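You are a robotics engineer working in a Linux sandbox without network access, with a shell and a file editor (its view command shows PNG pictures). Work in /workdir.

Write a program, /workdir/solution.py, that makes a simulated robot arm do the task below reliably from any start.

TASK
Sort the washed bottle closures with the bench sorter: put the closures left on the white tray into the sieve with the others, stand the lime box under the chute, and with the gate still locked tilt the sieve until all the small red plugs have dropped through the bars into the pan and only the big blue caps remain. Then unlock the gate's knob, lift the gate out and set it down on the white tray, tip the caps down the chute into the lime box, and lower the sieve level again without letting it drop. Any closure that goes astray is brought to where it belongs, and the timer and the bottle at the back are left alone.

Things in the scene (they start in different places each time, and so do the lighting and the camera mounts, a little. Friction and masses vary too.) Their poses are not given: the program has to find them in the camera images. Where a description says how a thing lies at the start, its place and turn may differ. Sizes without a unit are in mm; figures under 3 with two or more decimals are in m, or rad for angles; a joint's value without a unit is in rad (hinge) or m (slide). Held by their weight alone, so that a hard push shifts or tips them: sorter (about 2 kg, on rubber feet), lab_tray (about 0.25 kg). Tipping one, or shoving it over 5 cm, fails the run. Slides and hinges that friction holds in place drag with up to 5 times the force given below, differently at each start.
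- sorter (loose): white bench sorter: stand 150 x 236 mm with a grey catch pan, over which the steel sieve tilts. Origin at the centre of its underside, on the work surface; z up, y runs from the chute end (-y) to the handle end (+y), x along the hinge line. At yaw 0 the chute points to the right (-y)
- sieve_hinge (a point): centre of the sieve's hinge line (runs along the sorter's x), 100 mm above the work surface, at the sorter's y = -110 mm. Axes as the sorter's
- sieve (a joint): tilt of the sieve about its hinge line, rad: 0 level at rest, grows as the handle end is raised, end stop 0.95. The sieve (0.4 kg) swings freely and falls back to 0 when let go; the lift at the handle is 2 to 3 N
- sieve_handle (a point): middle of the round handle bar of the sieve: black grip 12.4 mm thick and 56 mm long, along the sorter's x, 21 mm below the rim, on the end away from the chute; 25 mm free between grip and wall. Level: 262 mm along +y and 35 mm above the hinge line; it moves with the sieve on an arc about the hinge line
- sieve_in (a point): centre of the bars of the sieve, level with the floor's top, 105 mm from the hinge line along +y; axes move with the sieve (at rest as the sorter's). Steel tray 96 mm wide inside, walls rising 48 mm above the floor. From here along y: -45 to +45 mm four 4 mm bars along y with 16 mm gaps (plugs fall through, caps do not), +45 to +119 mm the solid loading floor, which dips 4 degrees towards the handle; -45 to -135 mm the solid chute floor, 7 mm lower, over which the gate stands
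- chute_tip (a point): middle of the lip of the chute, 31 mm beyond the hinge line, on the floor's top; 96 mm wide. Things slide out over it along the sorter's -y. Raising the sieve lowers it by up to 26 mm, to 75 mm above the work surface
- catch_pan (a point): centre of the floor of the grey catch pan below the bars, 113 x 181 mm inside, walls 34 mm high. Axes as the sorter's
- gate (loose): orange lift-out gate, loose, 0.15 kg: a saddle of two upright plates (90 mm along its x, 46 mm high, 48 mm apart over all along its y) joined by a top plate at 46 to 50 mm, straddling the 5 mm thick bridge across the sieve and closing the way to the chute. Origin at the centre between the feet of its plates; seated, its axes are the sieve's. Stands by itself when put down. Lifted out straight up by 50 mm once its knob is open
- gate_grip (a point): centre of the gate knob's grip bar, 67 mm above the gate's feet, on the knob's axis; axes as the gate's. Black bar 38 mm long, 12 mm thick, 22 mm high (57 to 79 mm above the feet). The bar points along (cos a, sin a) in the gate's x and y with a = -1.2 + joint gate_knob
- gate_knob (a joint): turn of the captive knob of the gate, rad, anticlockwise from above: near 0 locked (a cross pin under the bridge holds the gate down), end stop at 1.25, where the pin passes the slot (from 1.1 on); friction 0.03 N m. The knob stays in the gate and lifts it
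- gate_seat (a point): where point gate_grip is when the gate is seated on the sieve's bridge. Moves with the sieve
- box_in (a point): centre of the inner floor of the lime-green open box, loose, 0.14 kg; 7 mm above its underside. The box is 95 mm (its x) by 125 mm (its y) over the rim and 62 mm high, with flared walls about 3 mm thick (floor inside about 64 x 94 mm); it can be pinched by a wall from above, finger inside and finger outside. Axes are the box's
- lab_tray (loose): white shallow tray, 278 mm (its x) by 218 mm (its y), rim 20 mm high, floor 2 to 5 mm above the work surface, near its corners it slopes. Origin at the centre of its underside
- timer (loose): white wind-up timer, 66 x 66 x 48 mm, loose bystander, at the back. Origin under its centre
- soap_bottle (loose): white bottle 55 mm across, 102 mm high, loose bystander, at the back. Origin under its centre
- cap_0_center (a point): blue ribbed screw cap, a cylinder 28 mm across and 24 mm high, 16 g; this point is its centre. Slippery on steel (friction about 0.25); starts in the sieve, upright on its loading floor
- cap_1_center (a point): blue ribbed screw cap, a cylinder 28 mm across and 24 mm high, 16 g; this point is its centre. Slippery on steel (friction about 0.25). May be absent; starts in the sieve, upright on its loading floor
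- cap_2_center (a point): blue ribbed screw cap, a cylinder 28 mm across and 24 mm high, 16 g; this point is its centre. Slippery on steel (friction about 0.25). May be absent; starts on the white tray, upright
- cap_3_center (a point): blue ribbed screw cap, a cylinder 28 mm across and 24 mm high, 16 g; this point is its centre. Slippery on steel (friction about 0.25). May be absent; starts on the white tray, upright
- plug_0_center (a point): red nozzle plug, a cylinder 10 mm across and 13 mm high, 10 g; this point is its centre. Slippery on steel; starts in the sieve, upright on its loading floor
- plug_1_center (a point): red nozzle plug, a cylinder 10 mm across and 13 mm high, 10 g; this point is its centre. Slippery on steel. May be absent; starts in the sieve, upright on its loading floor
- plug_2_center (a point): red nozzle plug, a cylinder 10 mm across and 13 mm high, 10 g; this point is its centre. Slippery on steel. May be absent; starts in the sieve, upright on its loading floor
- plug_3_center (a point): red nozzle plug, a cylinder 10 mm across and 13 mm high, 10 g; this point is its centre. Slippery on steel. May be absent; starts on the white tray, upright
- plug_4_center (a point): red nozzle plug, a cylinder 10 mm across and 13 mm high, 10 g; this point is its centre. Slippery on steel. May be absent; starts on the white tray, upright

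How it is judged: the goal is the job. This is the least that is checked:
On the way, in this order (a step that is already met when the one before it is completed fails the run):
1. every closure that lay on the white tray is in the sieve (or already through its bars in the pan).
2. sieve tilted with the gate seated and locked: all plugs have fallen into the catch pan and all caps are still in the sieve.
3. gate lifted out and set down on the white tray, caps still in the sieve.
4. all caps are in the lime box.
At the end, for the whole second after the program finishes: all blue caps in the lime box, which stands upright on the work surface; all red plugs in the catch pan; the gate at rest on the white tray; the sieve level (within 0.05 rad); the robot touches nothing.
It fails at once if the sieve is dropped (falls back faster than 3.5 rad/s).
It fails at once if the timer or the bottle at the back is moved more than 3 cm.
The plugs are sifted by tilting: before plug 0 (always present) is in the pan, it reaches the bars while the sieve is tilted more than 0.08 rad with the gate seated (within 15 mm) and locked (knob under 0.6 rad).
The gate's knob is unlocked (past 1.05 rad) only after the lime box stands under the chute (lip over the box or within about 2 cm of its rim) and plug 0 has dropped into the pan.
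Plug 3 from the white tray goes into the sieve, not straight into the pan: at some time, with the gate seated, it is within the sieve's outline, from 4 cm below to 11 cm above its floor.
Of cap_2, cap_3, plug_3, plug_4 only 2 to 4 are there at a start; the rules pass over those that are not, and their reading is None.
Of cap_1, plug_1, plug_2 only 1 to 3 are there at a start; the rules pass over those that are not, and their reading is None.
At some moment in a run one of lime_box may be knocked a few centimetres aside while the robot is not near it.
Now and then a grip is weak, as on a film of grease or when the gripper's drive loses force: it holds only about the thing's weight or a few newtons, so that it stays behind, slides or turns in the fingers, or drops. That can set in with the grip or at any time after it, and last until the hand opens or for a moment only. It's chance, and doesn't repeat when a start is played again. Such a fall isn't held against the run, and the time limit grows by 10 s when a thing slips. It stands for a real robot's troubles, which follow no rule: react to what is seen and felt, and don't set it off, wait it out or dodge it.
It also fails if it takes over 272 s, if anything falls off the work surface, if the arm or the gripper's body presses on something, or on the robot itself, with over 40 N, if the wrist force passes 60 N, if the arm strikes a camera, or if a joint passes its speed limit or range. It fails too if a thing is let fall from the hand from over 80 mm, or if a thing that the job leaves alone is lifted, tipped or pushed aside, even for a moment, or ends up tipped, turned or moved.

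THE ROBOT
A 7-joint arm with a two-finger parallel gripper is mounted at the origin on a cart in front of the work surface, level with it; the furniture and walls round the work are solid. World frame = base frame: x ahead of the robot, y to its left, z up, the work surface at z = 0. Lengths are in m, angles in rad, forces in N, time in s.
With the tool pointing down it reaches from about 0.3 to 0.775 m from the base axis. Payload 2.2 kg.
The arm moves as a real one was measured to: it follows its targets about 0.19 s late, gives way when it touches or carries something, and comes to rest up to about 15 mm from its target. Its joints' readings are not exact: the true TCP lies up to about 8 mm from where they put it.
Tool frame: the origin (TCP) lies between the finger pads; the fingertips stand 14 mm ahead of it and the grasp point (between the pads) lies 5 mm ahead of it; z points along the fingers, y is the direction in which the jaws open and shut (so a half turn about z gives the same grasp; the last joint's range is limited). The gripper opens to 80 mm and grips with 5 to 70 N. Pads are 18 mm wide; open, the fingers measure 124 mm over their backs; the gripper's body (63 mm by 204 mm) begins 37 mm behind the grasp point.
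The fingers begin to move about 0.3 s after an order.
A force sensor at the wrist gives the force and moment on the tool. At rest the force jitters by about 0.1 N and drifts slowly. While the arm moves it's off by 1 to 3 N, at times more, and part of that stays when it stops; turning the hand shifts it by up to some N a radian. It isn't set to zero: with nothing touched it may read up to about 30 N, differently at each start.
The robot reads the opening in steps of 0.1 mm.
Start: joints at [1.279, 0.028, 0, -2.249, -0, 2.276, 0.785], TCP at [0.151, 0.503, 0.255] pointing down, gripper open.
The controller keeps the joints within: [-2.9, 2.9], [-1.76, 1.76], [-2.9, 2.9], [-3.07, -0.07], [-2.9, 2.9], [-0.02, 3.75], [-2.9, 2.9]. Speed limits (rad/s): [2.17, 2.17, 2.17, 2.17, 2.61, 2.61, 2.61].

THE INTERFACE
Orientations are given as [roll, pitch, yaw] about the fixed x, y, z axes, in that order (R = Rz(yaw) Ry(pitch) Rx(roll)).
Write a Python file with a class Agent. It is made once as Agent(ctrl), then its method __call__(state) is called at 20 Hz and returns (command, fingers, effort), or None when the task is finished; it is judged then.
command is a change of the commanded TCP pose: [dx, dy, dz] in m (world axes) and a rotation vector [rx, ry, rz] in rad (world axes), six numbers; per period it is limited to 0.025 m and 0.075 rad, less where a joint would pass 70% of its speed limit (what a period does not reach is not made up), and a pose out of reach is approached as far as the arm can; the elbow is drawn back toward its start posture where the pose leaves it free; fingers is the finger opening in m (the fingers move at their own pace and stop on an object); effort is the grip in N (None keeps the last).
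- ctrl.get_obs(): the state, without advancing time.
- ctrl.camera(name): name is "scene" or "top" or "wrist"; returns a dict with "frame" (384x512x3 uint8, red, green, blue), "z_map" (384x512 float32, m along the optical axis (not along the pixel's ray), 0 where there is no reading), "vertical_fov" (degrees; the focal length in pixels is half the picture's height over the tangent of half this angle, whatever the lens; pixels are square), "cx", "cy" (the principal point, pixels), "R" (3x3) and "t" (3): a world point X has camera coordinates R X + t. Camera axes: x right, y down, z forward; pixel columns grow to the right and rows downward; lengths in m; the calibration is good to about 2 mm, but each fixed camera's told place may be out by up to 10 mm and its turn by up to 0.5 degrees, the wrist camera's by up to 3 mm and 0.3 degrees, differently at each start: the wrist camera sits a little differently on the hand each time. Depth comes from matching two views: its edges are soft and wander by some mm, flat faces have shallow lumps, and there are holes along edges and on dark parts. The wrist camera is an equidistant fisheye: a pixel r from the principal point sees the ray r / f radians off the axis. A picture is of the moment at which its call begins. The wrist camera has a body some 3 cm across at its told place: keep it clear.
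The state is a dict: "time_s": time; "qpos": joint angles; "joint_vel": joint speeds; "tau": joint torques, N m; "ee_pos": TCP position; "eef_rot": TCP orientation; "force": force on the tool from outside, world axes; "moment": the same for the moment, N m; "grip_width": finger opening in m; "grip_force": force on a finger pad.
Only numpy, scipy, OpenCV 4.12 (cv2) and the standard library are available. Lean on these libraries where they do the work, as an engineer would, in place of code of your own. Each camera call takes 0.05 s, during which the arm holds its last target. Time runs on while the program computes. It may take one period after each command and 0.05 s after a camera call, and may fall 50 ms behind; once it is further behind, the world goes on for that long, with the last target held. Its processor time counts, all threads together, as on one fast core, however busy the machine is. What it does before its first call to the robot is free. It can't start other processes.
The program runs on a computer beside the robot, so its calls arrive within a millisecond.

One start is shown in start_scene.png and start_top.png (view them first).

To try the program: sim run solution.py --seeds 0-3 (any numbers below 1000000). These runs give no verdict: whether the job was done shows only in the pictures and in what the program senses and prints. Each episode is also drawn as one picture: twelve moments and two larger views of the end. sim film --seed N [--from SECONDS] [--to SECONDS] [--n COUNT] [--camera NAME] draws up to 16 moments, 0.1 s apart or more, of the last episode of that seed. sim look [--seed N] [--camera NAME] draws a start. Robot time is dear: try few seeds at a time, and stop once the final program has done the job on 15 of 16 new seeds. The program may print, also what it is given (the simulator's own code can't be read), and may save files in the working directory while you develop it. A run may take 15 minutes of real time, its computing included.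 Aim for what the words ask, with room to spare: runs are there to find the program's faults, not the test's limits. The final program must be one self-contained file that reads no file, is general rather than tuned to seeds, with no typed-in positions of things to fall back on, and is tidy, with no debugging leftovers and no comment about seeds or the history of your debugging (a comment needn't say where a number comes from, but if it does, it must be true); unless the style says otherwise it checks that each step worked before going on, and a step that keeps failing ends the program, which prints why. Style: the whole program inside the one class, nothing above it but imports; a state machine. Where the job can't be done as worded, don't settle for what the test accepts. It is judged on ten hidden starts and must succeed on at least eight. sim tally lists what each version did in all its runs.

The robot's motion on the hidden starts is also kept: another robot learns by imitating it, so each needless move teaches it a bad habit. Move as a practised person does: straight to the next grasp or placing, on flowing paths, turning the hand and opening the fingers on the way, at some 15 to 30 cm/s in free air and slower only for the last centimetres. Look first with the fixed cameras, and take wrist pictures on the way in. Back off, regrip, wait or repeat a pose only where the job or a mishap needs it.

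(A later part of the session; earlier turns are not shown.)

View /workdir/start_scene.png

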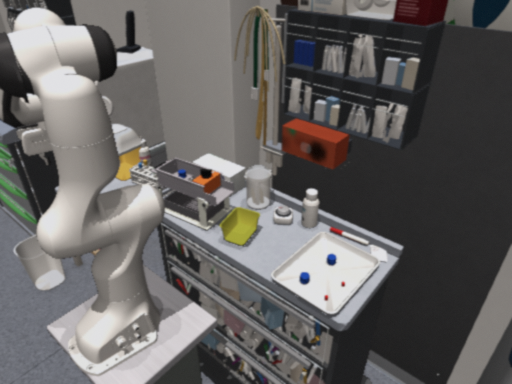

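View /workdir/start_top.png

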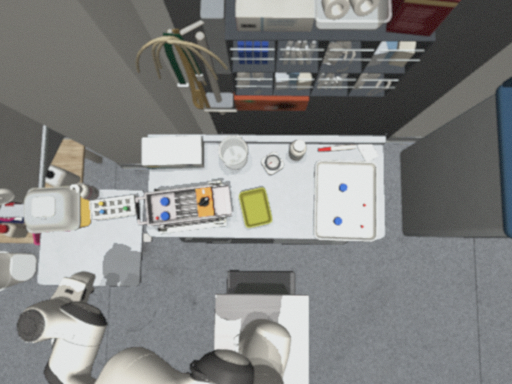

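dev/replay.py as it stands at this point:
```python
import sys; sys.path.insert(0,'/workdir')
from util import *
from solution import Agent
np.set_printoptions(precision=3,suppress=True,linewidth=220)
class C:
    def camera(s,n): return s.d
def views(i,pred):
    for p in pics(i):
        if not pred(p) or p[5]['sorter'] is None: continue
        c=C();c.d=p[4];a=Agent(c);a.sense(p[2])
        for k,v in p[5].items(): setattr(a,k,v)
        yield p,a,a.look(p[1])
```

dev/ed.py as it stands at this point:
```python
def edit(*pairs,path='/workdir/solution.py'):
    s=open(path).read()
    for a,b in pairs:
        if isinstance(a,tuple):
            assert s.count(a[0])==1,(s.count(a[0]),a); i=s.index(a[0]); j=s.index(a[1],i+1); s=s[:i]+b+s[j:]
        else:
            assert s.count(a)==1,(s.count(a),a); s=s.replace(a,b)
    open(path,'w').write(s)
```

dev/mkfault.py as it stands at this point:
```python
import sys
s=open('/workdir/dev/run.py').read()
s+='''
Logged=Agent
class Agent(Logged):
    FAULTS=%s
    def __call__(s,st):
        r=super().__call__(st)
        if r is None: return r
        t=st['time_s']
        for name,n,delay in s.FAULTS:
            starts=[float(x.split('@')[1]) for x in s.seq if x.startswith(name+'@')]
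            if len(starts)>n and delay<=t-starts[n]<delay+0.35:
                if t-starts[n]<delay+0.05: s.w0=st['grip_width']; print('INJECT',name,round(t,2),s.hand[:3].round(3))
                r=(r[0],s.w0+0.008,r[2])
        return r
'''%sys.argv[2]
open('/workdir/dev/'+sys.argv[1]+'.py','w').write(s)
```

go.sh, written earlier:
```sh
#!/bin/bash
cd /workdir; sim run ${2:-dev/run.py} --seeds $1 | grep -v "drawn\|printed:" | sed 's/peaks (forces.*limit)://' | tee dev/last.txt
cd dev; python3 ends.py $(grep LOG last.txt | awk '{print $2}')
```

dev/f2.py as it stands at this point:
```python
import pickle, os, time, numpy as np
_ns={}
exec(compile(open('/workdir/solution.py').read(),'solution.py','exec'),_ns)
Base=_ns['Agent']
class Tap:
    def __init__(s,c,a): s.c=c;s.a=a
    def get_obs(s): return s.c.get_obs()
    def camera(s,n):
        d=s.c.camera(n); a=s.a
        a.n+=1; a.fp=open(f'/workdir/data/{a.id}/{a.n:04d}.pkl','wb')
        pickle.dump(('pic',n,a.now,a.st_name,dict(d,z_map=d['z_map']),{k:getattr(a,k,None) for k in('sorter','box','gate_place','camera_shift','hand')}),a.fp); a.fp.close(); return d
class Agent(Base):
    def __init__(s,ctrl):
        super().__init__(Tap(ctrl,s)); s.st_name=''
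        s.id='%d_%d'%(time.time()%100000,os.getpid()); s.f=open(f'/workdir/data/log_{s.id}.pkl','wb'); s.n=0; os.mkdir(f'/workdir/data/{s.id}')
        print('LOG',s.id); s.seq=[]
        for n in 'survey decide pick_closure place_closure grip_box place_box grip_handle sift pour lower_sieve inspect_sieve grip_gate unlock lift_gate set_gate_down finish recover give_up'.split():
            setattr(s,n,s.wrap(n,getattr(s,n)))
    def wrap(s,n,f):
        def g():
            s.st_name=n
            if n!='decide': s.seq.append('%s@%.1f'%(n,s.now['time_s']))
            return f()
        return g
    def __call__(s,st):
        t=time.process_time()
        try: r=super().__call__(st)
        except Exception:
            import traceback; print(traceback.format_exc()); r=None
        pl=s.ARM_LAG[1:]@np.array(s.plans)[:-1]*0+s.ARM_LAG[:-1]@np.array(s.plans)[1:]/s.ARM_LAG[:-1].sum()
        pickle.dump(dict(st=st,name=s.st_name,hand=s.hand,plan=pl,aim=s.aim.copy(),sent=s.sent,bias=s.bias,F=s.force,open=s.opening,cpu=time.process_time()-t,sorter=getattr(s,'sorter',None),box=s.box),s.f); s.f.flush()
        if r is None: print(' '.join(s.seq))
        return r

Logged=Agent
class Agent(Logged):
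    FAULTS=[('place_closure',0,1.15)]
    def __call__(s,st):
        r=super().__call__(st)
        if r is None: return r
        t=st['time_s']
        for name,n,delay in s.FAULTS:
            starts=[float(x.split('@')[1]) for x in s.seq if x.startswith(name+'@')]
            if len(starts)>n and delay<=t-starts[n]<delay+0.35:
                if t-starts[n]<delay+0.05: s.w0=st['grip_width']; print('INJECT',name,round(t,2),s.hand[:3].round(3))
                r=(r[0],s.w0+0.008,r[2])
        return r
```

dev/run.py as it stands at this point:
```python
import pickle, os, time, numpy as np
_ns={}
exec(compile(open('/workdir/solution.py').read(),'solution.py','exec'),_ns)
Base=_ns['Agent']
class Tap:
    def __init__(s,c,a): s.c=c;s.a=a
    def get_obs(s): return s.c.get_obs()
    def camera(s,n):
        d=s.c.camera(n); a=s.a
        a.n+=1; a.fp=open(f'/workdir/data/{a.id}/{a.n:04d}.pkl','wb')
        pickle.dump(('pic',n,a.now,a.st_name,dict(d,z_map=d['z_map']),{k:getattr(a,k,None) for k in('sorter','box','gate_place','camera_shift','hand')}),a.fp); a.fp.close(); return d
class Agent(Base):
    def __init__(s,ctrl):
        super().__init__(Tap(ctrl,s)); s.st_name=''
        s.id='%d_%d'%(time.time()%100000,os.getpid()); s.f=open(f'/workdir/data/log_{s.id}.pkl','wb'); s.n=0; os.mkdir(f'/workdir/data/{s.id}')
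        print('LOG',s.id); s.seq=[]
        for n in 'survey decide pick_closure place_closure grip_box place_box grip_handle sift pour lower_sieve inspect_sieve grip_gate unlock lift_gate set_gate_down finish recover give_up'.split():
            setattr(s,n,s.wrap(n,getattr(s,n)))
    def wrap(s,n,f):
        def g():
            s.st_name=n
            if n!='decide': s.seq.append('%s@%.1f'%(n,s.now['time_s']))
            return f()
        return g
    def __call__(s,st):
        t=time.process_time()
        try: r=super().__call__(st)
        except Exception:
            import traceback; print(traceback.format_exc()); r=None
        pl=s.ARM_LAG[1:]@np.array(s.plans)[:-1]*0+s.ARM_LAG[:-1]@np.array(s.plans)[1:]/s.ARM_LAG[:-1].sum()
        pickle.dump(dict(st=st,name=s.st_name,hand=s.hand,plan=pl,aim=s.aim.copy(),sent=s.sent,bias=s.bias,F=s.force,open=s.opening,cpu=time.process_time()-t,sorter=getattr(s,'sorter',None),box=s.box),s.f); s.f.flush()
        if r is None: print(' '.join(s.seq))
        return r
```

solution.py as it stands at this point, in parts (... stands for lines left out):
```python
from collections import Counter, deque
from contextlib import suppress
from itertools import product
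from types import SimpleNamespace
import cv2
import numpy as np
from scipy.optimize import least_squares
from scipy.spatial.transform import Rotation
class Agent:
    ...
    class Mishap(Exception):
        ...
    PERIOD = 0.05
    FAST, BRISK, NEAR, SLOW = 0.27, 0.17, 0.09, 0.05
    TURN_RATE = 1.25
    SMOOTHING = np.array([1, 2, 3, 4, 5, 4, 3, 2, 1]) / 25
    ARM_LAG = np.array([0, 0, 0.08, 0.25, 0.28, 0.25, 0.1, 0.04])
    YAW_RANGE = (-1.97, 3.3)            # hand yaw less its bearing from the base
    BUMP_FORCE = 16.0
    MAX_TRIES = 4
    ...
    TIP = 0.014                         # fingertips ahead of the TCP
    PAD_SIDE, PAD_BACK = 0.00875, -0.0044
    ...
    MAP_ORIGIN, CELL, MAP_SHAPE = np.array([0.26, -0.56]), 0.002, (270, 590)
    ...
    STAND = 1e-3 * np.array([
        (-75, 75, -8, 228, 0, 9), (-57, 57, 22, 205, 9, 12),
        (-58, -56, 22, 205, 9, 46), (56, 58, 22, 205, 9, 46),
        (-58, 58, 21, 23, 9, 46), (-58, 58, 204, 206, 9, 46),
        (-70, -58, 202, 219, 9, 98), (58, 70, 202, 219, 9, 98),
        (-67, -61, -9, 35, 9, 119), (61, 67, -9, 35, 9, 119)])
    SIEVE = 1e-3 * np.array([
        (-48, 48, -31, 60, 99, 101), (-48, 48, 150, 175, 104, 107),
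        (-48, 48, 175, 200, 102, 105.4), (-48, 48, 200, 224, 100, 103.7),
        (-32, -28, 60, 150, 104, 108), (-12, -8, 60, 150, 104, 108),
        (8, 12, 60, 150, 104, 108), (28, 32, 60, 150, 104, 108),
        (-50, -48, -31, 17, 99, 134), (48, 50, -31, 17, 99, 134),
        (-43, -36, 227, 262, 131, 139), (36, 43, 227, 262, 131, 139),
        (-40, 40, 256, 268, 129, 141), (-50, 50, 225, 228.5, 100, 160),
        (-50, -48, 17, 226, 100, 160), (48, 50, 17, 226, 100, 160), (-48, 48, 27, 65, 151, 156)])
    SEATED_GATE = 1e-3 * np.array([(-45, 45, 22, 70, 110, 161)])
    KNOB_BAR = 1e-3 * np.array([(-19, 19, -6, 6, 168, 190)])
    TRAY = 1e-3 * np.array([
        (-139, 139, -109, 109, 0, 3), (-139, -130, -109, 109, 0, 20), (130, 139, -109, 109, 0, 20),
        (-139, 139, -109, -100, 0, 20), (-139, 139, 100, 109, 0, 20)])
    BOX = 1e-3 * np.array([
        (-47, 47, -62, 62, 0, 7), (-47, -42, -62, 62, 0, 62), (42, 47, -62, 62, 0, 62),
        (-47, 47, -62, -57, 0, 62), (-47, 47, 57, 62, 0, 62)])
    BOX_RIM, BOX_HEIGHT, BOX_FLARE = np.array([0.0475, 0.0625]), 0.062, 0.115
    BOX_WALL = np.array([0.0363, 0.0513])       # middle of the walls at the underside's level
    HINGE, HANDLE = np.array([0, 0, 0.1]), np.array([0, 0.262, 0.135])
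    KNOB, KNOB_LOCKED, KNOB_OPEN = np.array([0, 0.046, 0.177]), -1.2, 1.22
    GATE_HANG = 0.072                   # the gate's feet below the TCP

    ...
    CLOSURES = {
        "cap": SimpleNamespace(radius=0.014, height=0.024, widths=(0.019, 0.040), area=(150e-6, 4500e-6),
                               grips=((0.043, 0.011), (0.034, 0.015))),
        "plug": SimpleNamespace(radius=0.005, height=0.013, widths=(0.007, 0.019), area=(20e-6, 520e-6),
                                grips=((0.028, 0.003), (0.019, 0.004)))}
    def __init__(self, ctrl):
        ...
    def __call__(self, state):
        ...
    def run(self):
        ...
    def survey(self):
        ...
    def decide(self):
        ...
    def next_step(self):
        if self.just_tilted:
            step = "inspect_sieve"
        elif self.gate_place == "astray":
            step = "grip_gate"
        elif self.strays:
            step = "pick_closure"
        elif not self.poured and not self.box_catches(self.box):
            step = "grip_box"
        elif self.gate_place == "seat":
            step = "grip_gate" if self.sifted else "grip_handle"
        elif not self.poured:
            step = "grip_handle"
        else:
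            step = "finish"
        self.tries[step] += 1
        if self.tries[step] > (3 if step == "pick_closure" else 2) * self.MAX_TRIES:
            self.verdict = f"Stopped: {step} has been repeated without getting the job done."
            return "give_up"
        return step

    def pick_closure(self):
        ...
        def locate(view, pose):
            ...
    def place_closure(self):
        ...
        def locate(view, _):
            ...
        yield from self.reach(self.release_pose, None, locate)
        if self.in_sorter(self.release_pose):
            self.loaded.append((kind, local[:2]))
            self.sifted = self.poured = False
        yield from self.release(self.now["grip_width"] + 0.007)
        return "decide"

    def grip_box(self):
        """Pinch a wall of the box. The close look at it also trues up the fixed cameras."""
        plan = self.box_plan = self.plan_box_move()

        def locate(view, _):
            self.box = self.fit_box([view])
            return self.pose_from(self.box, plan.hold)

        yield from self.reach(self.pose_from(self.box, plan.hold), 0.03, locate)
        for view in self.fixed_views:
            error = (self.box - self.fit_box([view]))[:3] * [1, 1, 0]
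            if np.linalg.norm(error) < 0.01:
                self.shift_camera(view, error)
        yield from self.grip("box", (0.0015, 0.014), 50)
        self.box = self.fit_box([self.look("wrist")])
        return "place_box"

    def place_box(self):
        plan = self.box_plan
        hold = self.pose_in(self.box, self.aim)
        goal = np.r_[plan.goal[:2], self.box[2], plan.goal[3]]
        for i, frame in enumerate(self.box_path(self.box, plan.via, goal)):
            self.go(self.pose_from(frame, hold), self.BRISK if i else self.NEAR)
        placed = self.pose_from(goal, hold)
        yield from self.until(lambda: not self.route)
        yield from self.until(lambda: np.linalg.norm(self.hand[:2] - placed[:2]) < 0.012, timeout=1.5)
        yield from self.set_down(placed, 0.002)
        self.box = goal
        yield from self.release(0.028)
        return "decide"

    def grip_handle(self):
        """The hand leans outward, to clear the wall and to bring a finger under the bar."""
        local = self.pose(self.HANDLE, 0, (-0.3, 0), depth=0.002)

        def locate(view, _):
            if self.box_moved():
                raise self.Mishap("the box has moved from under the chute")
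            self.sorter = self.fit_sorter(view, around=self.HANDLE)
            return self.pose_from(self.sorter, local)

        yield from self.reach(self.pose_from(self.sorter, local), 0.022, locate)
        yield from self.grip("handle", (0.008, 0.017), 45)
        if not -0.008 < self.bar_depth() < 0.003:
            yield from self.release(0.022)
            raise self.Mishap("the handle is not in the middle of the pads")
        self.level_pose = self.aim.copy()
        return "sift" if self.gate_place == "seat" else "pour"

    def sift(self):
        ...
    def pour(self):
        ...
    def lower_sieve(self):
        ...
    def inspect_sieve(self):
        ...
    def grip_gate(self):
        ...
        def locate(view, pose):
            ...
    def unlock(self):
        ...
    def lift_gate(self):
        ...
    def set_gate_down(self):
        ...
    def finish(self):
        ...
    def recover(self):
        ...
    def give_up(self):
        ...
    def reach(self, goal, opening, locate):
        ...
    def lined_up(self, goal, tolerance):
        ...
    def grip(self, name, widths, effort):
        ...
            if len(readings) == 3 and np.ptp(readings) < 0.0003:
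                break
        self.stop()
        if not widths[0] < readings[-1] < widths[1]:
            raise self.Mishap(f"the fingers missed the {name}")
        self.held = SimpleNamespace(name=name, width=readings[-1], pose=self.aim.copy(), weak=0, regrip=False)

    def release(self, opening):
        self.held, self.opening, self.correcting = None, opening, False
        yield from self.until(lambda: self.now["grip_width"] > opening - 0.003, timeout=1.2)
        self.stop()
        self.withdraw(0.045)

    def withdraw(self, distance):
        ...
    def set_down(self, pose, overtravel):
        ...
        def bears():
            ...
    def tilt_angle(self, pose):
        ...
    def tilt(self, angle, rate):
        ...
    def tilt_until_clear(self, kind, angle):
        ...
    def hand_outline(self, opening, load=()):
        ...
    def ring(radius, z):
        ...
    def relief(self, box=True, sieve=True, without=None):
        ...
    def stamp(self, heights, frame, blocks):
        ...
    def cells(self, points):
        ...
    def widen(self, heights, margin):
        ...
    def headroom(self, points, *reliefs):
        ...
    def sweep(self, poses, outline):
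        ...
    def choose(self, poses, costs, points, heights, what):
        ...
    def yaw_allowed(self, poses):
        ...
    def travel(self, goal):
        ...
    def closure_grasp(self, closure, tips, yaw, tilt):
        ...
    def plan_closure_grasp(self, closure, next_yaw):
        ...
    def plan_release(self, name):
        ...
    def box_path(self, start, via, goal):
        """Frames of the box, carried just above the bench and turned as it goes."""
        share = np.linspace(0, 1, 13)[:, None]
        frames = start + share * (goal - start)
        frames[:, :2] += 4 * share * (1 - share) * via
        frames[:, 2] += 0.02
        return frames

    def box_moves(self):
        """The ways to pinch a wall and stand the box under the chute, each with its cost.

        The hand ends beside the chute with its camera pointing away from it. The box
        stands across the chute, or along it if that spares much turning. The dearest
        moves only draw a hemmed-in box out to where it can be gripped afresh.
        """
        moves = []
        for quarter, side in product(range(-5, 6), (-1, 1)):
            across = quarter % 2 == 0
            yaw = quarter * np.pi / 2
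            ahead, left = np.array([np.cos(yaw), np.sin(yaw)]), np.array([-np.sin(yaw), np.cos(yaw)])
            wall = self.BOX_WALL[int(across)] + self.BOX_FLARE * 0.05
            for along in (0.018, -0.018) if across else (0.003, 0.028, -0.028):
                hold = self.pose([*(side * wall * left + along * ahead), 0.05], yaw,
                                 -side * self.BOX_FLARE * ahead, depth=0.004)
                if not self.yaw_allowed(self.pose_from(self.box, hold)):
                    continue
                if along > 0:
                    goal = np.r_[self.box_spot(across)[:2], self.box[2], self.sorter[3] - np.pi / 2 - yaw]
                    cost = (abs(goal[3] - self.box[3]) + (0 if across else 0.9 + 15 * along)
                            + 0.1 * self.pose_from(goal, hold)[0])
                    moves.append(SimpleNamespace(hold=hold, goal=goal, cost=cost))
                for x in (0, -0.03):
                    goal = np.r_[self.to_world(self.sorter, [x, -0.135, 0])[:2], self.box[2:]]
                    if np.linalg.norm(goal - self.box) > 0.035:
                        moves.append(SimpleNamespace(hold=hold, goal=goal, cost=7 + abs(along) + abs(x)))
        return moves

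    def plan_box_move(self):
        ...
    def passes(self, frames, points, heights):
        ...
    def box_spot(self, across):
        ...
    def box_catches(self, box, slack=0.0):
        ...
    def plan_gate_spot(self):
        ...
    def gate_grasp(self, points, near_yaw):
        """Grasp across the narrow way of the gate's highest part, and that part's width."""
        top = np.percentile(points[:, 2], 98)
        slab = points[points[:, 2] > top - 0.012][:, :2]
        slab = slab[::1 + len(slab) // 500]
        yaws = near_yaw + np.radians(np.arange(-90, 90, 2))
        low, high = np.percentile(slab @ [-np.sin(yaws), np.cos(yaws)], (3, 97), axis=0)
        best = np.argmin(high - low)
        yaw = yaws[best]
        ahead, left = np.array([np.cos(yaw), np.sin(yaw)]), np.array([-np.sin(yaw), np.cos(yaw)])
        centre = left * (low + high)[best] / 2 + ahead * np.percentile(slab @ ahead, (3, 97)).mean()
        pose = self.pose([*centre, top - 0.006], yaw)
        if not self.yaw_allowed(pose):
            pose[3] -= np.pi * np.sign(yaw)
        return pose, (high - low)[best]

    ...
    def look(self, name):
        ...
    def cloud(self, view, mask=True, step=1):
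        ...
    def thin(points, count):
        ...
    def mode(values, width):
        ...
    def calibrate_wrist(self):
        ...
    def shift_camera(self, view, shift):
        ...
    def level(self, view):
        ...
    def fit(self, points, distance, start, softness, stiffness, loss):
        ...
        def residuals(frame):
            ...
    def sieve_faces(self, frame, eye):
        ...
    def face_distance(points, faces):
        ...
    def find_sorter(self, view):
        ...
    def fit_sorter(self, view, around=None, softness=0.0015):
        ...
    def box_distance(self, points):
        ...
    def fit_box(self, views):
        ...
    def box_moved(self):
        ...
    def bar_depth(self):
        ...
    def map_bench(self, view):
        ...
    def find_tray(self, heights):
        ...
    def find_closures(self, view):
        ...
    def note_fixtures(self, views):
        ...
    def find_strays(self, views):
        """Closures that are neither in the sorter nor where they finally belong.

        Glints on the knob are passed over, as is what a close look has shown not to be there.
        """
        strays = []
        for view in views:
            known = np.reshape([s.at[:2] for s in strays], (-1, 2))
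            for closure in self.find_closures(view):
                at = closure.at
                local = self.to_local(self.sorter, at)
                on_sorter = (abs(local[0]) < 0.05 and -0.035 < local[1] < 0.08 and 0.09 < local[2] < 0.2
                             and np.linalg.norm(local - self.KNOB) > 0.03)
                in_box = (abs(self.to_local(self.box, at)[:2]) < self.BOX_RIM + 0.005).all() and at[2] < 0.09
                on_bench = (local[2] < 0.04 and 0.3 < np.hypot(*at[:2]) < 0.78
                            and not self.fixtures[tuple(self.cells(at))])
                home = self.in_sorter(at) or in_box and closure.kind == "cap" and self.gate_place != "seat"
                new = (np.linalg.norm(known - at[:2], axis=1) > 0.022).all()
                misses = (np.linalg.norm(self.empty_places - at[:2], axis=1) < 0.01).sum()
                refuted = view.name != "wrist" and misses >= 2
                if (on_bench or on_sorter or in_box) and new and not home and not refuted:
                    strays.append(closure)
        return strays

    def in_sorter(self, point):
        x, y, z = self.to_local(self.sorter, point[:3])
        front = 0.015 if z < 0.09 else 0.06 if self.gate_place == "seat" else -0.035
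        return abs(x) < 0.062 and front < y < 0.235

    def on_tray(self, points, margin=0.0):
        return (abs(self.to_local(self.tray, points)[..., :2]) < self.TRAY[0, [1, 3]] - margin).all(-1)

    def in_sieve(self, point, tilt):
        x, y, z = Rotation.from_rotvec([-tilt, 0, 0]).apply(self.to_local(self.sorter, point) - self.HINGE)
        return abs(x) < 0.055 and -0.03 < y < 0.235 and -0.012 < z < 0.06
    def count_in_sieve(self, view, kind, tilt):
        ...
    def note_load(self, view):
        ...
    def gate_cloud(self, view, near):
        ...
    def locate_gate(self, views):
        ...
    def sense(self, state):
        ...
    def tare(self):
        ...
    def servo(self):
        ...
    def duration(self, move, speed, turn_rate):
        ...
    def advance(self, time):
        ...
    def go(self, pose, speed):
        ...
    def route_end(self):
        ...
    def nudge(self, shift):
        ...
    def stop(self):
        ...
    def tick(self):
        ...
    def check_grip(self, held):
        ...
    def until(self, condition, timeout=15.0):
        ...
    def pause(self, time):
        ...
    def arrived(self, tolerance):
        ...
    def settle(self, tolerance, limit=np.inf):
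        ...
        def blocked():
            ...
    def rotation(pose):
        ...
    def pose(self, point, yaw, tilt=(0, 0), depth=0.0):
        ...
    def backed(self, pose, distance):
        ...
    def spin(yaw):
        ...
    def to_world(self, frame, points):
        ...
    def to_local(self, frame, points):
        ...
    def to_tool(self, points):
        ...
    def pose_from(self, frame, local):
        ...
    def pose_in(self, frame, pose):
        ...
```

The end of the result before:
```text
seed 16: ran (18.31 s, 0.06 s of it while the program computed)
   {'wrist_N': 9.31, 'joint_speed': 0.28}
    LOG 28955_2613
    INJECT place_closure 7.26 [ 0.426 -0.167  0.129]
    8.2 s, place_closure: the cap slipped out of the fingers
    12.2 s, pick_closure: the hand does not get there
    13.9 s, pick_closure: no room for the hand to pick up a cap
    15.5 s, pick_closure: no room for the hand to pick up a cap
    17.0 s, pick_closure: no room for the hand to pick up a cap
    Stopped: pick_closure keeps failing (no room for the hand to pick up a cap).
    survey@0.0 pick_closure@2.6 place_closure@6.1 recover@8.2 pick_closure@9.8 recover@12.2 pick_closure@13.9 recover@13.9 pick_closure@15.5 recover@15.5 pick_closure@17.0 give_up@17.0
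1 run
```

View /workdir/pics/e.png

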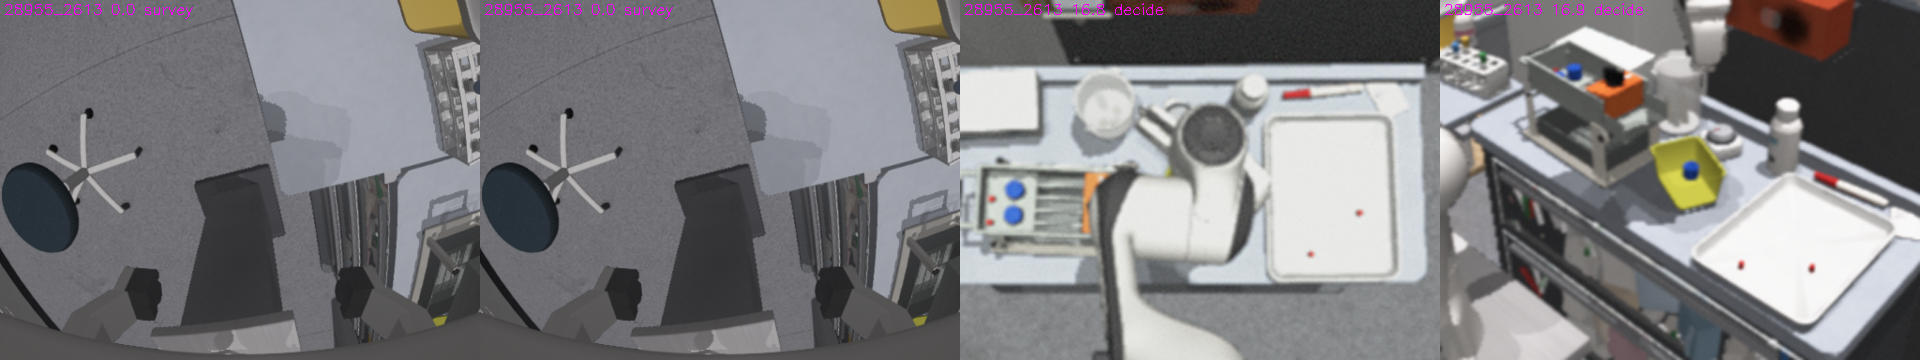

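```bash
cd /workdir/dev; cat > q.py <<'E'
from replay import *
for l in loadall('/workdir/data/log_28955_2613.pkl'):
    if 11.2<l['st']['time_s']<12.4: print(l['hand'],l['aim'][:3],l['F'],l['open'])
for p,a,v in views('28955_2613',lambda p:9<p[2]['time_s']<14 and p[1]=='wrist'):
    print(a.box,a.sorter,[(a.to_local(a.box,c.at),c.support) for c in a.find_closures(v) if c.kind=='cap' and c.at[2]<.06])
sheet('28955_2613',9,14,'wrist',1,4)
E
OPENBLAS_NUM_THREADS=1 python3 q.py
```

View /workdir/pics/w.png

```text
[ 0.498 -0.046  0.109 -0.671 -0.009  0.004] [ 0.507 -0.041  0.065] [-2.07   4.579  0.291] 0.034
[ 0.499 -0.046  0.101 -0.68  -0.008  0.004] [ 0.507 -0.041  0.062] [-1.626  5.06   0.463] 0.034
[ 0.5   -0.046  0.093 -0.686 -0.007  0.005] [ 0.507 -0.041  0.059] [-0.864  4.496 -0.836] 0.034
[ 0.501 -0.045  0.087 -0.691 -0.007  0.006] [ 0.507 -0.041  0.058] [-0.503  4.448 -2.145] 0.034
[ 0.502 -0.043  0.081 -0.693 -0.006  0.007] [ 0.507 -0.041  0.054] [-0.51   4.868 -1.833] 0.034
[ 0.504 -0.041  0.073 -0.696 -0.005  0.007] [ 0.507 -0.041  0.049] [0.328 0.238 0.598] 0.034
[ 0.505 -0.04   0.07  -0.696 -0.004  0.007] [ 0.507 -0.041  0.046] [ 0.378 -0.011  1.236] 0.034
[ 0.506 -0.04   0.068 -0.697 -0.004  0.007] [ 0.507 -0.041  0.044] [-0.088 -0.279  1.677] 0.034
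[ 0.507 -0.04   0.066 -0.697 -0.003  0.005] [ 0.507 -0.041  0.041] [-0.332 -0.395  1.507] 0.034
[ 0.507 -0.04   0.063 -0.698 -0.003  0.004] [ 0.507 -0.041  0.039] [ 0.1   -0.53   1.671] 0.034
[ 0.507 -0.04   0.061 -0.699 -0.003  0.003] [ 0.507 -0.041  0.036] [ 0.42  -0.672  2.123] 0.034
[ 0.507 -0.04   0.059 -0.7   -0.003  0.002] [ 0.507 -0.041  0.034] [ 0.319 -0.618  2.389] 0.034
[ 0.507 -0.041  0.056 -0.701 -0.003  0.001] [ 0.507 -0.041  0.034] [ 0.021 -0.668  2.721] 0.034
[ 0.506 -0.041  0.053 -0.702 -0.002  0.001] [ 0.507 -0.041  0.034] [-0.003 -0.588  2.841] 0.034
[ 0.506 -0.042  0.051 -0.703 -0.002  0.001] [ 0.507 -0.041  0.034] [-0.358 -0.551  3.015] 0.034
[ 0.506 -0.042  0.048 -0.704 -0.002  0.   ] [ 0.507 -0.041  0.034] [-0.927 -0.957  3.71 ] 0.034
[ 0.506 -0.043  0.046 -0.705 -0.002 -0.001] [ 0.507 -0.041  0.034] [-1.15  -0.799  4.153] 0.034
[ 0.506 -0.043  0.044 -0.705 -0.002 -0.001] [ 0.507 -0.041  0.034] [-0.952 -0.79   4.378] 0.034
[ 0.508 -0.043  0.044 -0.705 -0.001 -0.004] [ 0.508 -0.043  0.049] [-2.048 -1.048  7.788] 0.034
[ 0.508 -0.042  0.044 -0.705 -0.001 -0.005] [ 0.507 -0.043  0.055] [-1.457 -0.131  3.45 ] 0.034
[ 0.508 -0.042  0.044 -0.705 -0.    -0.005] [ 0.507 -0.043  0.061] [-1.516 -0.093  2.698] 0.034
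[ 0.508 -0.042  0.044 -0.705 -0.    -0.006] [ 0.507 -0.043  0.067] [-1.658 -0.119  1.963] 0.034
[ 0.508 -0.043  0.044 -0.706 -0.    -0.006] [ 0.507 -0.043  0.073] [-1.299 -0.155  0.089] 0.034
[ 0.482 -0.057  0.001 -0.406] [ 0.462  0.053  0.002 -0.07 ] [(array([0.018, 0.012, 0.021]), np.float32(0.008087628))]
[ 0.482 -0.057  0.001 -0.423] [ 0.462  0.053  0.002 -0.07 ] [(array([0.016, 0.024, 0.019]), np.float32(0.0045399424))]
[ 0.482 -0.057  0.001 -0.423] [ 0.462  0.053  0.002 -0.07 ] []
[ 0.482 -0.057  0.001 -0.423] [ 0.462  0.053  0.002 -0.07 ] []
```

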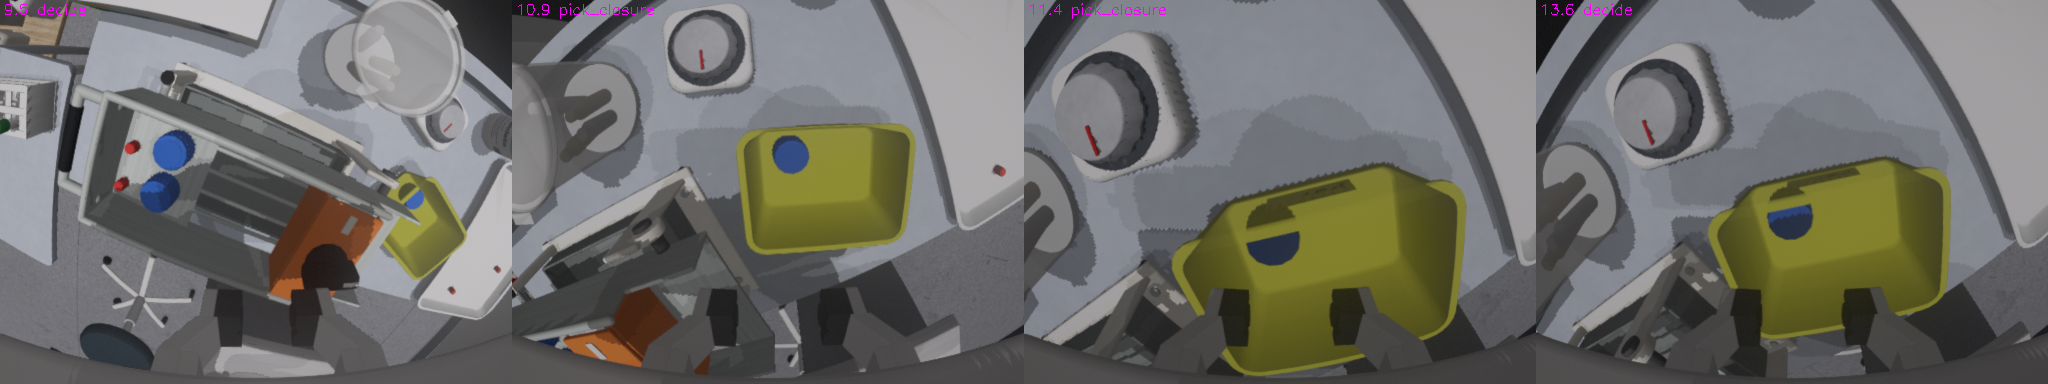

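```bash
cd /workdir/dev; sed -i "s/grip_box place_box/grip_box place_box empty_box/" run.py; python3 - <<'E'
from ed import edit
edit(
("""        (-47, 47, -62, 62, 0, 7), (-47, -42, -62, 62, 0, 62), (42, 47, -62, 62, 0, 62),
        (-47, 47, -62, -57, 0, 62), (-47, 47, 57, 62, 0, 62)])""",
"""        (-47, 47, -62, 62, 0, 7), (-47, -38, -62, 62, 0, 62), (38, 47, -62, 62, 0, 62),
        (-47, 47, -62, -53, 0, 62), (-47, 47, 53, 62, 0, 62)])"""),
("""        elif self.strays:
            step = "pick_closure"
""","""        elif any(self.in_box(closure.at) for closure in self.strays):
            step = "empty_box"
        elif self.strays:
            step = "pick_closure"
"""),
(("    def grip_box(self):","    def place_box(self):"),'''    def grip_box(self):
        self.box_plan = self.plan_box_move()
        yield from self.pinch_box(self.box_plan.hold)
        return "place_box"

'''),
("""    def grip_handle(self):""",'''    def empty_box(self):
        """The fingers do not reach the box's floor, so a stray in it is tipped out onto the tray.

        The hand takes the box leaning one way and swings over to the other, camera upward.
        """
        poses = np.array([self.pose_from(self.box, self.box_hold(quarter, side, 0, lean=0.5))
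                          for quarter, side in product(range(-3, 4), (-1, 1))])
        costs = abs(poses[:, 3]) + 5 * (abs(poses[:, 3]) > 2.2)
        grasp = self.choose(poses, costs, self.sweep(poses, self.hand_outline(0.03)),
                            self.relief(box=False), "empty the box")
        yield from self.pinch_box(self.pose_in(self.box, grasp))
        start, hold = self.aim.copy(), self.pose_in(self.box, self.aim)
        yaw = self.sorter[3] + np.pi / 2
        drawn_out = start + np.r_[self.spin(yaw) @ [-0.03, 0, 0.025], 0, 0, 0]
        over_tray = self.pose_from(self.tray * [1, 1, 1, 0] + [0, 0.03, 0.11, yaw - hold[3]], hold)
        path = [drawn_out, drawn_out + [0, 0, 0.11, 0, 0, 0], over_tray]
        tipped = np.r_[over_tray[:2], self.tray[2] + 0.11, yaw, -1.5 * self.spin(yaw)[:2, 1]]
        for pose in path:
            self.go(pose, self.BRISK)
        self.go(tipped, 0.02)
        yield from self.settle(0.01)
        yield from self.pause(0.6)
        self.go(path.pop(), 0.025)
        for pose in reversed(path):
            self.go(pose, self.BRISK)
        yield from self.until(lambda: not self.route)
        yield from self.set_down(start, 0.002)
        yield from self.release(0.028)
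        return "decide"

    def grip_handle(self):'''),
("""    def release(self, opening):""",'''    def pinch_box(self, hold):
        """Pinch a wall of the box. The close look at it also trues up the fixed cameras."""
        def locate(view, _):
            self.box = self.fit_box([view])
            return self.pose_from(self.box, hold)

        yield from self.reach(self.pose_from(self.box, hold), 0.03, locate)
        for view in self.fixed_views:
            error = (self.box - self.fit_box([view]))[:3] * [1, 1, 0]
            if np.linalg.norm(error) < 0.01:
                self.shift_camera(view, error)
        yield from self.grip("box", (0.0015, 0.014), 50)
        self.box = self.fit_box([self.look("wrist")])

    def release(self, opening):'''),
("""    def box_moves(self):""",'''    def box_hold(self, quarter, side, along, lean=0.0):
        """Hand pose in the box's frame, turned by `quarter` right angles, on the wall to one `side`."""
        yaw = quarter * np.pi / 2
        ahead, left = self.spin(yaw)[:2, :2].T
        wall = self.BOX_WALL[1 - quarter % 2] + self.BOX_FLARE * 0.05
        return self.pose([*(side * wall * left + along * ahead), 0.05], yaw,
                         lean * left - side * self.BOX_FLARE * ahead, depth=0.004)

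    def box_moves(self):'''),
(("""            yaw = quarter * np.pi / 2
            ahead, left = np.array([np.cos(yaw), np.sin(yaw)]), np.array([-np.sin(yaw), np.cos(yaw)])
            wall""","""                if not self.yaw_allowed(self.pose_from(self.box, hold))"""),
"""            for along in (0.018, -0.018) if across else (0.003, 0.028, -0.028):
                hold = self.box_hold(quarter, side, along)
"""),
("self.sorter[3] - np.pi / 2 - yaw]","self.sorter[3] - np.pi / 2 - hold[3]]"),
("""                in_box = (abs(self.to_local(self.box, at)[:2]) < self.BOX_RIM + 0.005).all() and at[2] < 0.09
""","""                in_box = self.in_box(at)
"""),
("""    def on_tray(self""","""    def in_box(self, point):
        x, y, z = self.to_local(self.box, point)
        return z < 0.09 and (np.abs([x, y]) < self.BOX_WALL + self.BOX_FLARE * z + 0.003).all()

    def on_tray(self"""),
("""        ahead, left = np.array([np.cos(yaw), np.sin(yaw)]), np.array([-np.sin(yaw), np.cos(yaw)])
        centre""","""        ahead, left = self.spin(yaw)[:2, :2].T
        centre"""),
)
E
python3 mkfault.py f2 "[('place_closure',0,1.15)]"; ./go.sh 16 dev/f2.py; cd ..; sim film --seed 16 --from 11 --to 27 --n 16 --camera scene
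```

```text
seed 16: ran (100.6 s)
   {'wrist_N': 7.01, 'joint_speed': 0.5}
    LOG 29091_2690
    INJECT place_closure 7.15 [ 0.425 -0.178  0.123]
    8.1 s, place_closure: the cap slipped out of the fingers
    37.5 s, place_closure: the grip on the plug is weak
    Done: the sieve is empty and level, the gate is on the tray, and no closure is seen astray.
    survey@0.0 pick_closure@2.6 place_closure@6.0 recover@8.1 empty_box@9.7 pick_closure@25.4 place_closure@28.8 pick_closure@33.1 place_closure@37.1 recover@37.5 pick_closure@41.0 place_closure@43.2 pick_closure@47.7 place_closure@52.1 grip_box@56.6 place_box@60.4 grip_box@63.9 place_box@66.9 grip_handle@69.5 sift@73.7 lower_sieve@76.5 inspect_sieve@78.8 grip_gate@80.0 unlock@82.2 lift_gate@83.8 set_gate_down@84.8 grip_handle@88.2 pour@92.5 lower_sieve@95.2 inspect_sieve@97.5 finish@98.4
1 run
picture: /workdir/pics/part_0_16.png
```

View /workdir/pics/part_0_16.png

```bash
cd /workdir/dev; cat > q.py <<'E'
from replay import *
L=loadall('/workdir/data/log_29091_2690.pkl')
for l in L[190:520:10]: print('%.1f'%l['st']['time_s'],l['hand'],np.array(l['st']['qpos']).round(2),l['F'].round(1))
for l in L[1130:1400:10]: print('%.1f'%l['st']['time_s'],l['name'],l['hand'],l['box'],l['sorter'],l['st']['grip_force'].__round__(1),l['st']['grip_width'])
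E
OPENBLAS_NUM_THREADS=1 python3 q.py
```

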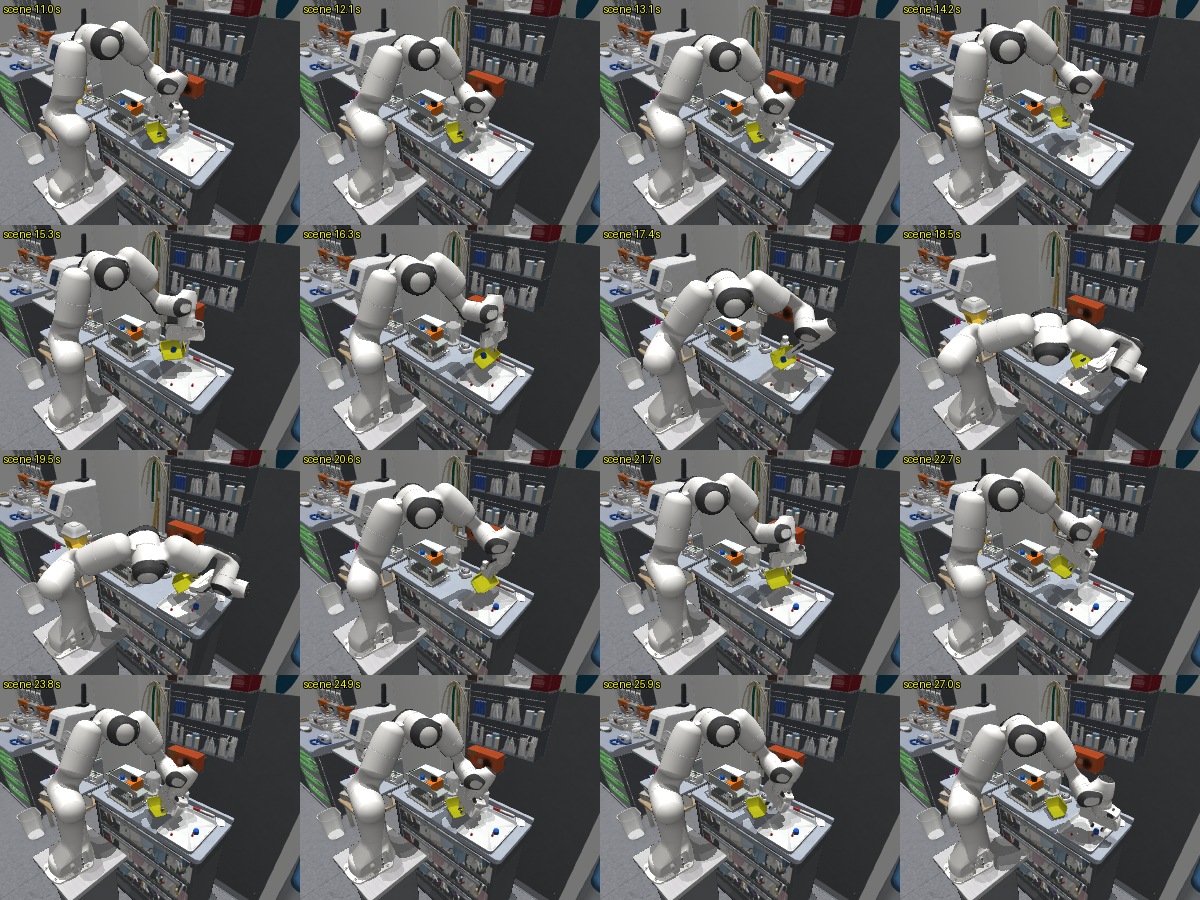

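```text
9.9 [0.485 0.143 0.259 0.337 0.003 0.008] [ 0.15 -0.03  0.14 -2.31  0.01  2.27  0.73] [0.6 1.2 0.5]
10.4 [0.476 0.039 0.227 0.057 0.094 0.144] [ 0.07  0.01 -0.02 -2.33  0.12  2.19  0.7 ] [-1.4  1.5  0.3]
11.0 [ 0.479 -0.075  0.146 -0.256  0.242  0.332] [-0.1   0.3  -0.11 -2.16  0.22  2.06  0.69] [-1.6  2.9  2.2]
11.6 [ 0.474 -0.125  0.079 -0.414  0.315  0.432] [-0.19  0.51 -0.12 -2.02  0.24  2.    0.72] [0.2 0.6 0.4]
12.1 [ 0.466 -0.115  0.062 -0.421  0.313  0.42 ] [-0.21  0.52 -0.08 -2.07  0.24  2.07  0.74] [-0.5  1.2  1.6]
12.6 [ 0.463 -0.111  0.054 -0.422  0.32   0.408] [-0.24  0.52 -0.05 -2.09  0.24  2.11  0.74] [0.1 0.6 1.7]
13.1 [ 0.462 -0.111  0.053 -0.42   0.326  0.406] [-0.27  0.52 -0.03 -2.09  0.23  2.11  0.74] [-1.   0.4  4. ]
13.6 [ 0.463 -0.135  0.073 -0.435  0.327  0.394] [-0.32  0.49 -0.02 -2.08  0.2   2.07  0.74] [ 0.9  0.2 -1.4]
14.1 [ 0.463 -0.142  0.165 -0.402  0.318  0.397] [-0.34  0.32 -0.01 -2.06  0.17  1.89  0.74] [-0.3  0.3 -0.9]
14.6 [ 0.475 -0.164  0.186 -0.012  0.15   0.364] [-0.35  0.27  0.01 -2.06  0.02  1.94  0.45] [ 0.2 -1.3 -2.2]
15.1 [ 0.502 -0.198  0.177  0.565 -0.092  0.289] [-0.35  0.31  0.03 -2.05 -0.21  2.1   0.03] [ 1.4 -2.8 -1.4]
15.6 [ 0.53  -0.229  0.17   1.137 -0.335  0.218] [-0.33  0.36  0.02 -2.02 -0.5   2.21 -0.34] [ 4.1 -4.5  0.1]
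16.1 [ 0.547 -0.25   0.16   1.492 -0.356  0.155] [-0.34  0.41 -0.01 -1.99 -0.53  2.3  -0.68] [ 6.5 -3.8 -0.8]
16.6 [ 0.547 -0.254  0.152  1.507  0.008  0.082] [-0.53  0.44  0.1  -1.95 -0.09  2.3  -1.09] [ 5.7 -4.  -1.7]
17.1 [ 0.546 -0.252  0.142  1.504  0.387  0.049] [-0.7   0.53  0.21 -1.82  0.24  2.1  -1.37] [ 5.8 -3.2 -3.3]
17.6 [ 0.546 -0.251  0.131  1.505  0.766 -0.   ] [-0.84  0.7   0.28 -1.66  0.46  1.84 -1.54] [ 6.  -1.2 -4.6]
18.1 [ 0.547 -0.25   0.121  1.504  1.142 -0.052] [-0.96  0.91  0.36 -1.46  0.59  1.57 -1.59] [ 5.   0.  -4.8]
18.6 [ 0.548 -0.252  0.108  1.516  1.462 -0.106] [-1.04  1.15  0.44 -1.26  0.68  1.35 -1.59] [ 6.8  1.2 -4.2]
19.1 [ 0.552 -0.253  0.113  1.505  1.5   -0.115] [-1.05  1.18  0.47 -1.23  0.68  1.33 -1.55] [ 6.   1.9 -4.6]
19.6 [ 0.557 -0.255  0.123  1.5    1.16  -0.072] [-1.02  0.97  0.44 -1.41  0.55  1.57 -1.55] [ 6.5 -0.5 -4.8]
20.1 [ 0.55  -0.252  0.133  1.497  0.666  0.01 ] [-0.87  0.67  0.34 -1.69  0.36  1.92 -1.46] [ 5.8 -1.9 -4.6]
20.6 [ 0.546 -0.251  0.147  1.497  0.187  0.081] [-0.65  0.48  0.21 -1.89  0.04  2.2  -1.2 ] [ 6.2 -3.8 -2.3]
21.1 [ 0.544 -0.251  0.159  1.492 -0.28   0.147] [-0.38  0.4   0.01 -1.99 -0.44  2.31 -0.76] [ 5.8 -4.5 -1.5]
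21.6 [ 0.533 -0.238  0.168  1.191 -0.367  0.191] [-0.26  0.37 -0.07 -2.03 -0.51  2.26 -0.38] [ 3.5 -4.7 -1.5]
22.1 [ 0.506 -0.202  0.177  0.623 -0.125  0.271] [-0.25  0.31 -0.08 -2.05 -0.21  2.13 -0.03] [ 1.8 -3.7 -1.5]
22.6 [ 0.481 -0.168  0.183  0.049  0.117  0.347] [-0.25  0.28 -0.09 -2.06  0.02  1.97  0.38] [ 0.3 -1.7 -1.6]
23.1 [ 0.458 -0.143  0.175 -0.382  0.301  0.398] [-0.26  0.29 -0.1  -2.08  0.17  1.88  0.71] [-0.1  0.2 -0.2]
23.6 [ 0.455 -0.137  0.089 -0.431  0.324  0.414] [-0.28  0.45 -0.06 -2.09  0.21  2.03  0.73] [-0.  -0.5 -0.8]
24.1 [ 0.464 -0.114  0.064 -0.417  0.325  0.405] [-0.29  0.5  -0.01 -2.09  0.22  2.09  0.74] [-0.1  1.8  0.8]
24.6 [ 0.463 -0.112  0.054 -0.424  0.332  0.405] [-0.31  0.52  0.01 -2.09  0.22  2.11  0.75] [-1.5  1.5  3.9]
25.1 [ 0.463 -0.112  0.054 -0.427  0.341  0.401] [-0.32  0.52  0.02 -2.09  0.22  2.11  0.75] [-0.1  0.1 -0. ]
25.8 [ 0.482 -0.126  0.079 -0.43   0.342  0.372] [-0.35  0.5   0.03 -2.04  0.21  2.06  0.75] [0.4 0.1 1. ]
26.3 [ 0.486 -0.25   0.095 -0.139  0.148  0.164] [-0.48  0.46 -0.   -2.06  0.07  2.31  0.38] [ 1.8 -2.5 -1.2]
58.6 grip_box [ 0.465 -0.095  0.13  -0.5    0.103 -0.044] [ 0.485 -0.057  0.001 -0.451] [ 0.461  0.055  0.003 -0.069] 0.0 0.030015
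59.1 grip_box [ 0.475 -0.114  0.08  -0.442  0.106 -0.047] [ 0.486 -0.057 -0.    -0.445] [ 0.461  0.055  0.003 -0.069] 0.0 0.030015
59.6 grip_box [ 0.477 -0.118  0.057 -0.445  0.105 -0.048] [ 0.486 -0.057 -0.    -0.445] [ 0.461  0.055  0.003 -0.069] 0.0 0.030015
60.1 grip_box [ 0.478 -0.117  0.053 -0.447  0.11  -0.053] [ 0.486 -0.057 -0.    -0.445] [ 0.461  0.055  0.003 -0.069] 0.0 0.01914
60.7 place_box [ 0.479 -0.117  0.054 -0.447  0.119 -0.057] [ 0.487 -0.056  0.001 -0.457] [ 0.461  0.055  0.003 -0.069] 45.6 0.004785
61.2 place_box [ 0.469 -0.108  0.065 -0.665  0.099 -0.076] [ 0.487 -0.056  0.001 -0.457] [ 0.461  0.055  0.003 -0.069] 49.4 0.004785
61.7 place_box [ 0.418 -0.059  0.071 -1.215  0.034 -0.108] [ 0.487 -0.056  0.001 -0.457] [ 0.461  0.055  0.003 -0.069] 31.7 0.004785
62.2 place_box [ 0.398 -0.025  0.074 -1.594 -0.007 -0.12 ] [ 0.487 -0.056  0.001 -0.457] [ 0.461  0.055  0.003 -0.069] 30.9 0.00493
62.7 place_box [ 0.395 -0.023  0.07  -1.629 -0.007 -0.131] [ 0.487 -0.056  0.001 -0.457] [ 0.461  0.055  0.003 -0.069] 30.8 0.00493
63.2 place_box [ 0.396 -0.026  0.058 -1.64  -0.011 -0.134] [ 0.456 -0.008  0.001 -1.639] [ 0.461  0.055  0.003 -0.069] 30.9 0.004785
63.8 decide [ 0.397 -0.024  0.059 -1.64  -0.011 -0.134] [ 0.456 -0.008  0.001 -1.639] [ 0.461  0.055  0.003 -0.069] 0.0 0.027985
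64.3 grip_box [ 0.4   -0.028  0.078 -1.64  -0.022 -0.143] [ 0.452 -0.025  0.001 -1.715] [ 0.461  0.055  0.003 -0.069] 0.0 0.027985
64.9 grip_box [ 0.386 -0.032  0.107 -1.703 -0.012 -0.123] [ 0.452 -0.025  0.001 -1.715] [ 0.461  0.055  0.003 -0.069] 0.0 0.030015
65.5 grip_box [ 0.384 -0.032  0.085 -1.722 -0.013 -0.109] [ 0.452 -0.026  0.001 -1.712] [ 0.461  0.055  0.003 -0.069] 0.0 0.030015
66.0 grip_box [ 0.39  -0.036  0.063 -1.713 -0.017 -0.11 ] [ 0.452 -0.026  0.001 -1.712] [ 0.461  0.055  0.003 -0.069] 0.0 0.030015
66.5 grip_box [ 0.392 -0.036  0.054 -1.715 -0.016 -0.112] [ 0.452 -0.026  0.001 -1.712] [ 0.461  0.055  0.003 -0.069] 0.0 0.030015
67.0 place_box [ 0.394 -0.036  0.055 -1.714 -0.016 -0.118] [ 0.453 -0.026  0.001 -1.724] [ 0.461  0.055  0.003 -0.069] 47.3 0.00493
67.5 place_box [ 0.397 -0.036  0.059 -1.703 -0.017 -0.128] [ 0.453 -0.026  0.001 -1.724] [ 0.461  0.055  0.003 -0.069] 49.9 0.004785
68.0 place_box [ 0.4   -0.024  0.072 -1.646 -0.007 -0.124] [ 0.453 -0.026  0.001 -1.724] [ 0.461  0.055  0.003 -0.069] 49.9 0.004785
68.5 place_box [ 0.393 -0.022  0.062 -1.632 -0.003 -0.103] [ 0.453 -0.026  0.001 -1.724] [ 0.461  0.055  0.003 -0.069] 49.9 0.004785
69.0 place_box [ 0.394 -0.023  0.058 -1.628 -0.006 -0.115] [ 0.456 -0.008  0.001 -1.639] [ 0.461  0.055  0.003 -0.069] 0.3 0.00696
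69.7 grip_handle [ 0.394 -0.023  0.059 -1.619 -0.006 -0.117] [ 0.451 -0.008  0.002 -1.622] [ 0.461  0.055  0.003 -0.069] 0.0 0.027985
70.2 grip_handle [ 0.395 -0.024  0.096 -1.612 -0.006 -0.115] [ 0.451 -0.008  0.002 -1.622] [ 0.461  0.055  0.003 -0.069] 0.0 0.027985
70.7 grip_handle [ 0.395  0.011  0.164 -1.484 -0.026 -0.099] [ 0.451 -0.008  0.002 -1.622] [ 0.461  0.055  0.003 -0.069] 0.0 0.02204
71.2 grip_handle [ 0.414  0.104  0.23  -1.085 -0.104 -0.083] [ 0.451 -0.008  0.002 -1.622] [ 0.461  0.055  0.003 -0.069] 0.0 0.02204
71.7 grip_handle [ 0.448  0.229  0.215 -0.522 -0.207 -0.015] [ 0.451 -0.008  0.002 -1.622] [ 0.463  0.055  0.003 -0.069] 0.0 0.02204
72.3 grip_handle [ 0.482  0.329  0.173 -0.076 -0.295  0.033] [ 0.451 -0.008  0.002 -1.622] [ 0.462  0.055  0.003 -0.069] 0.0 0.02204
```

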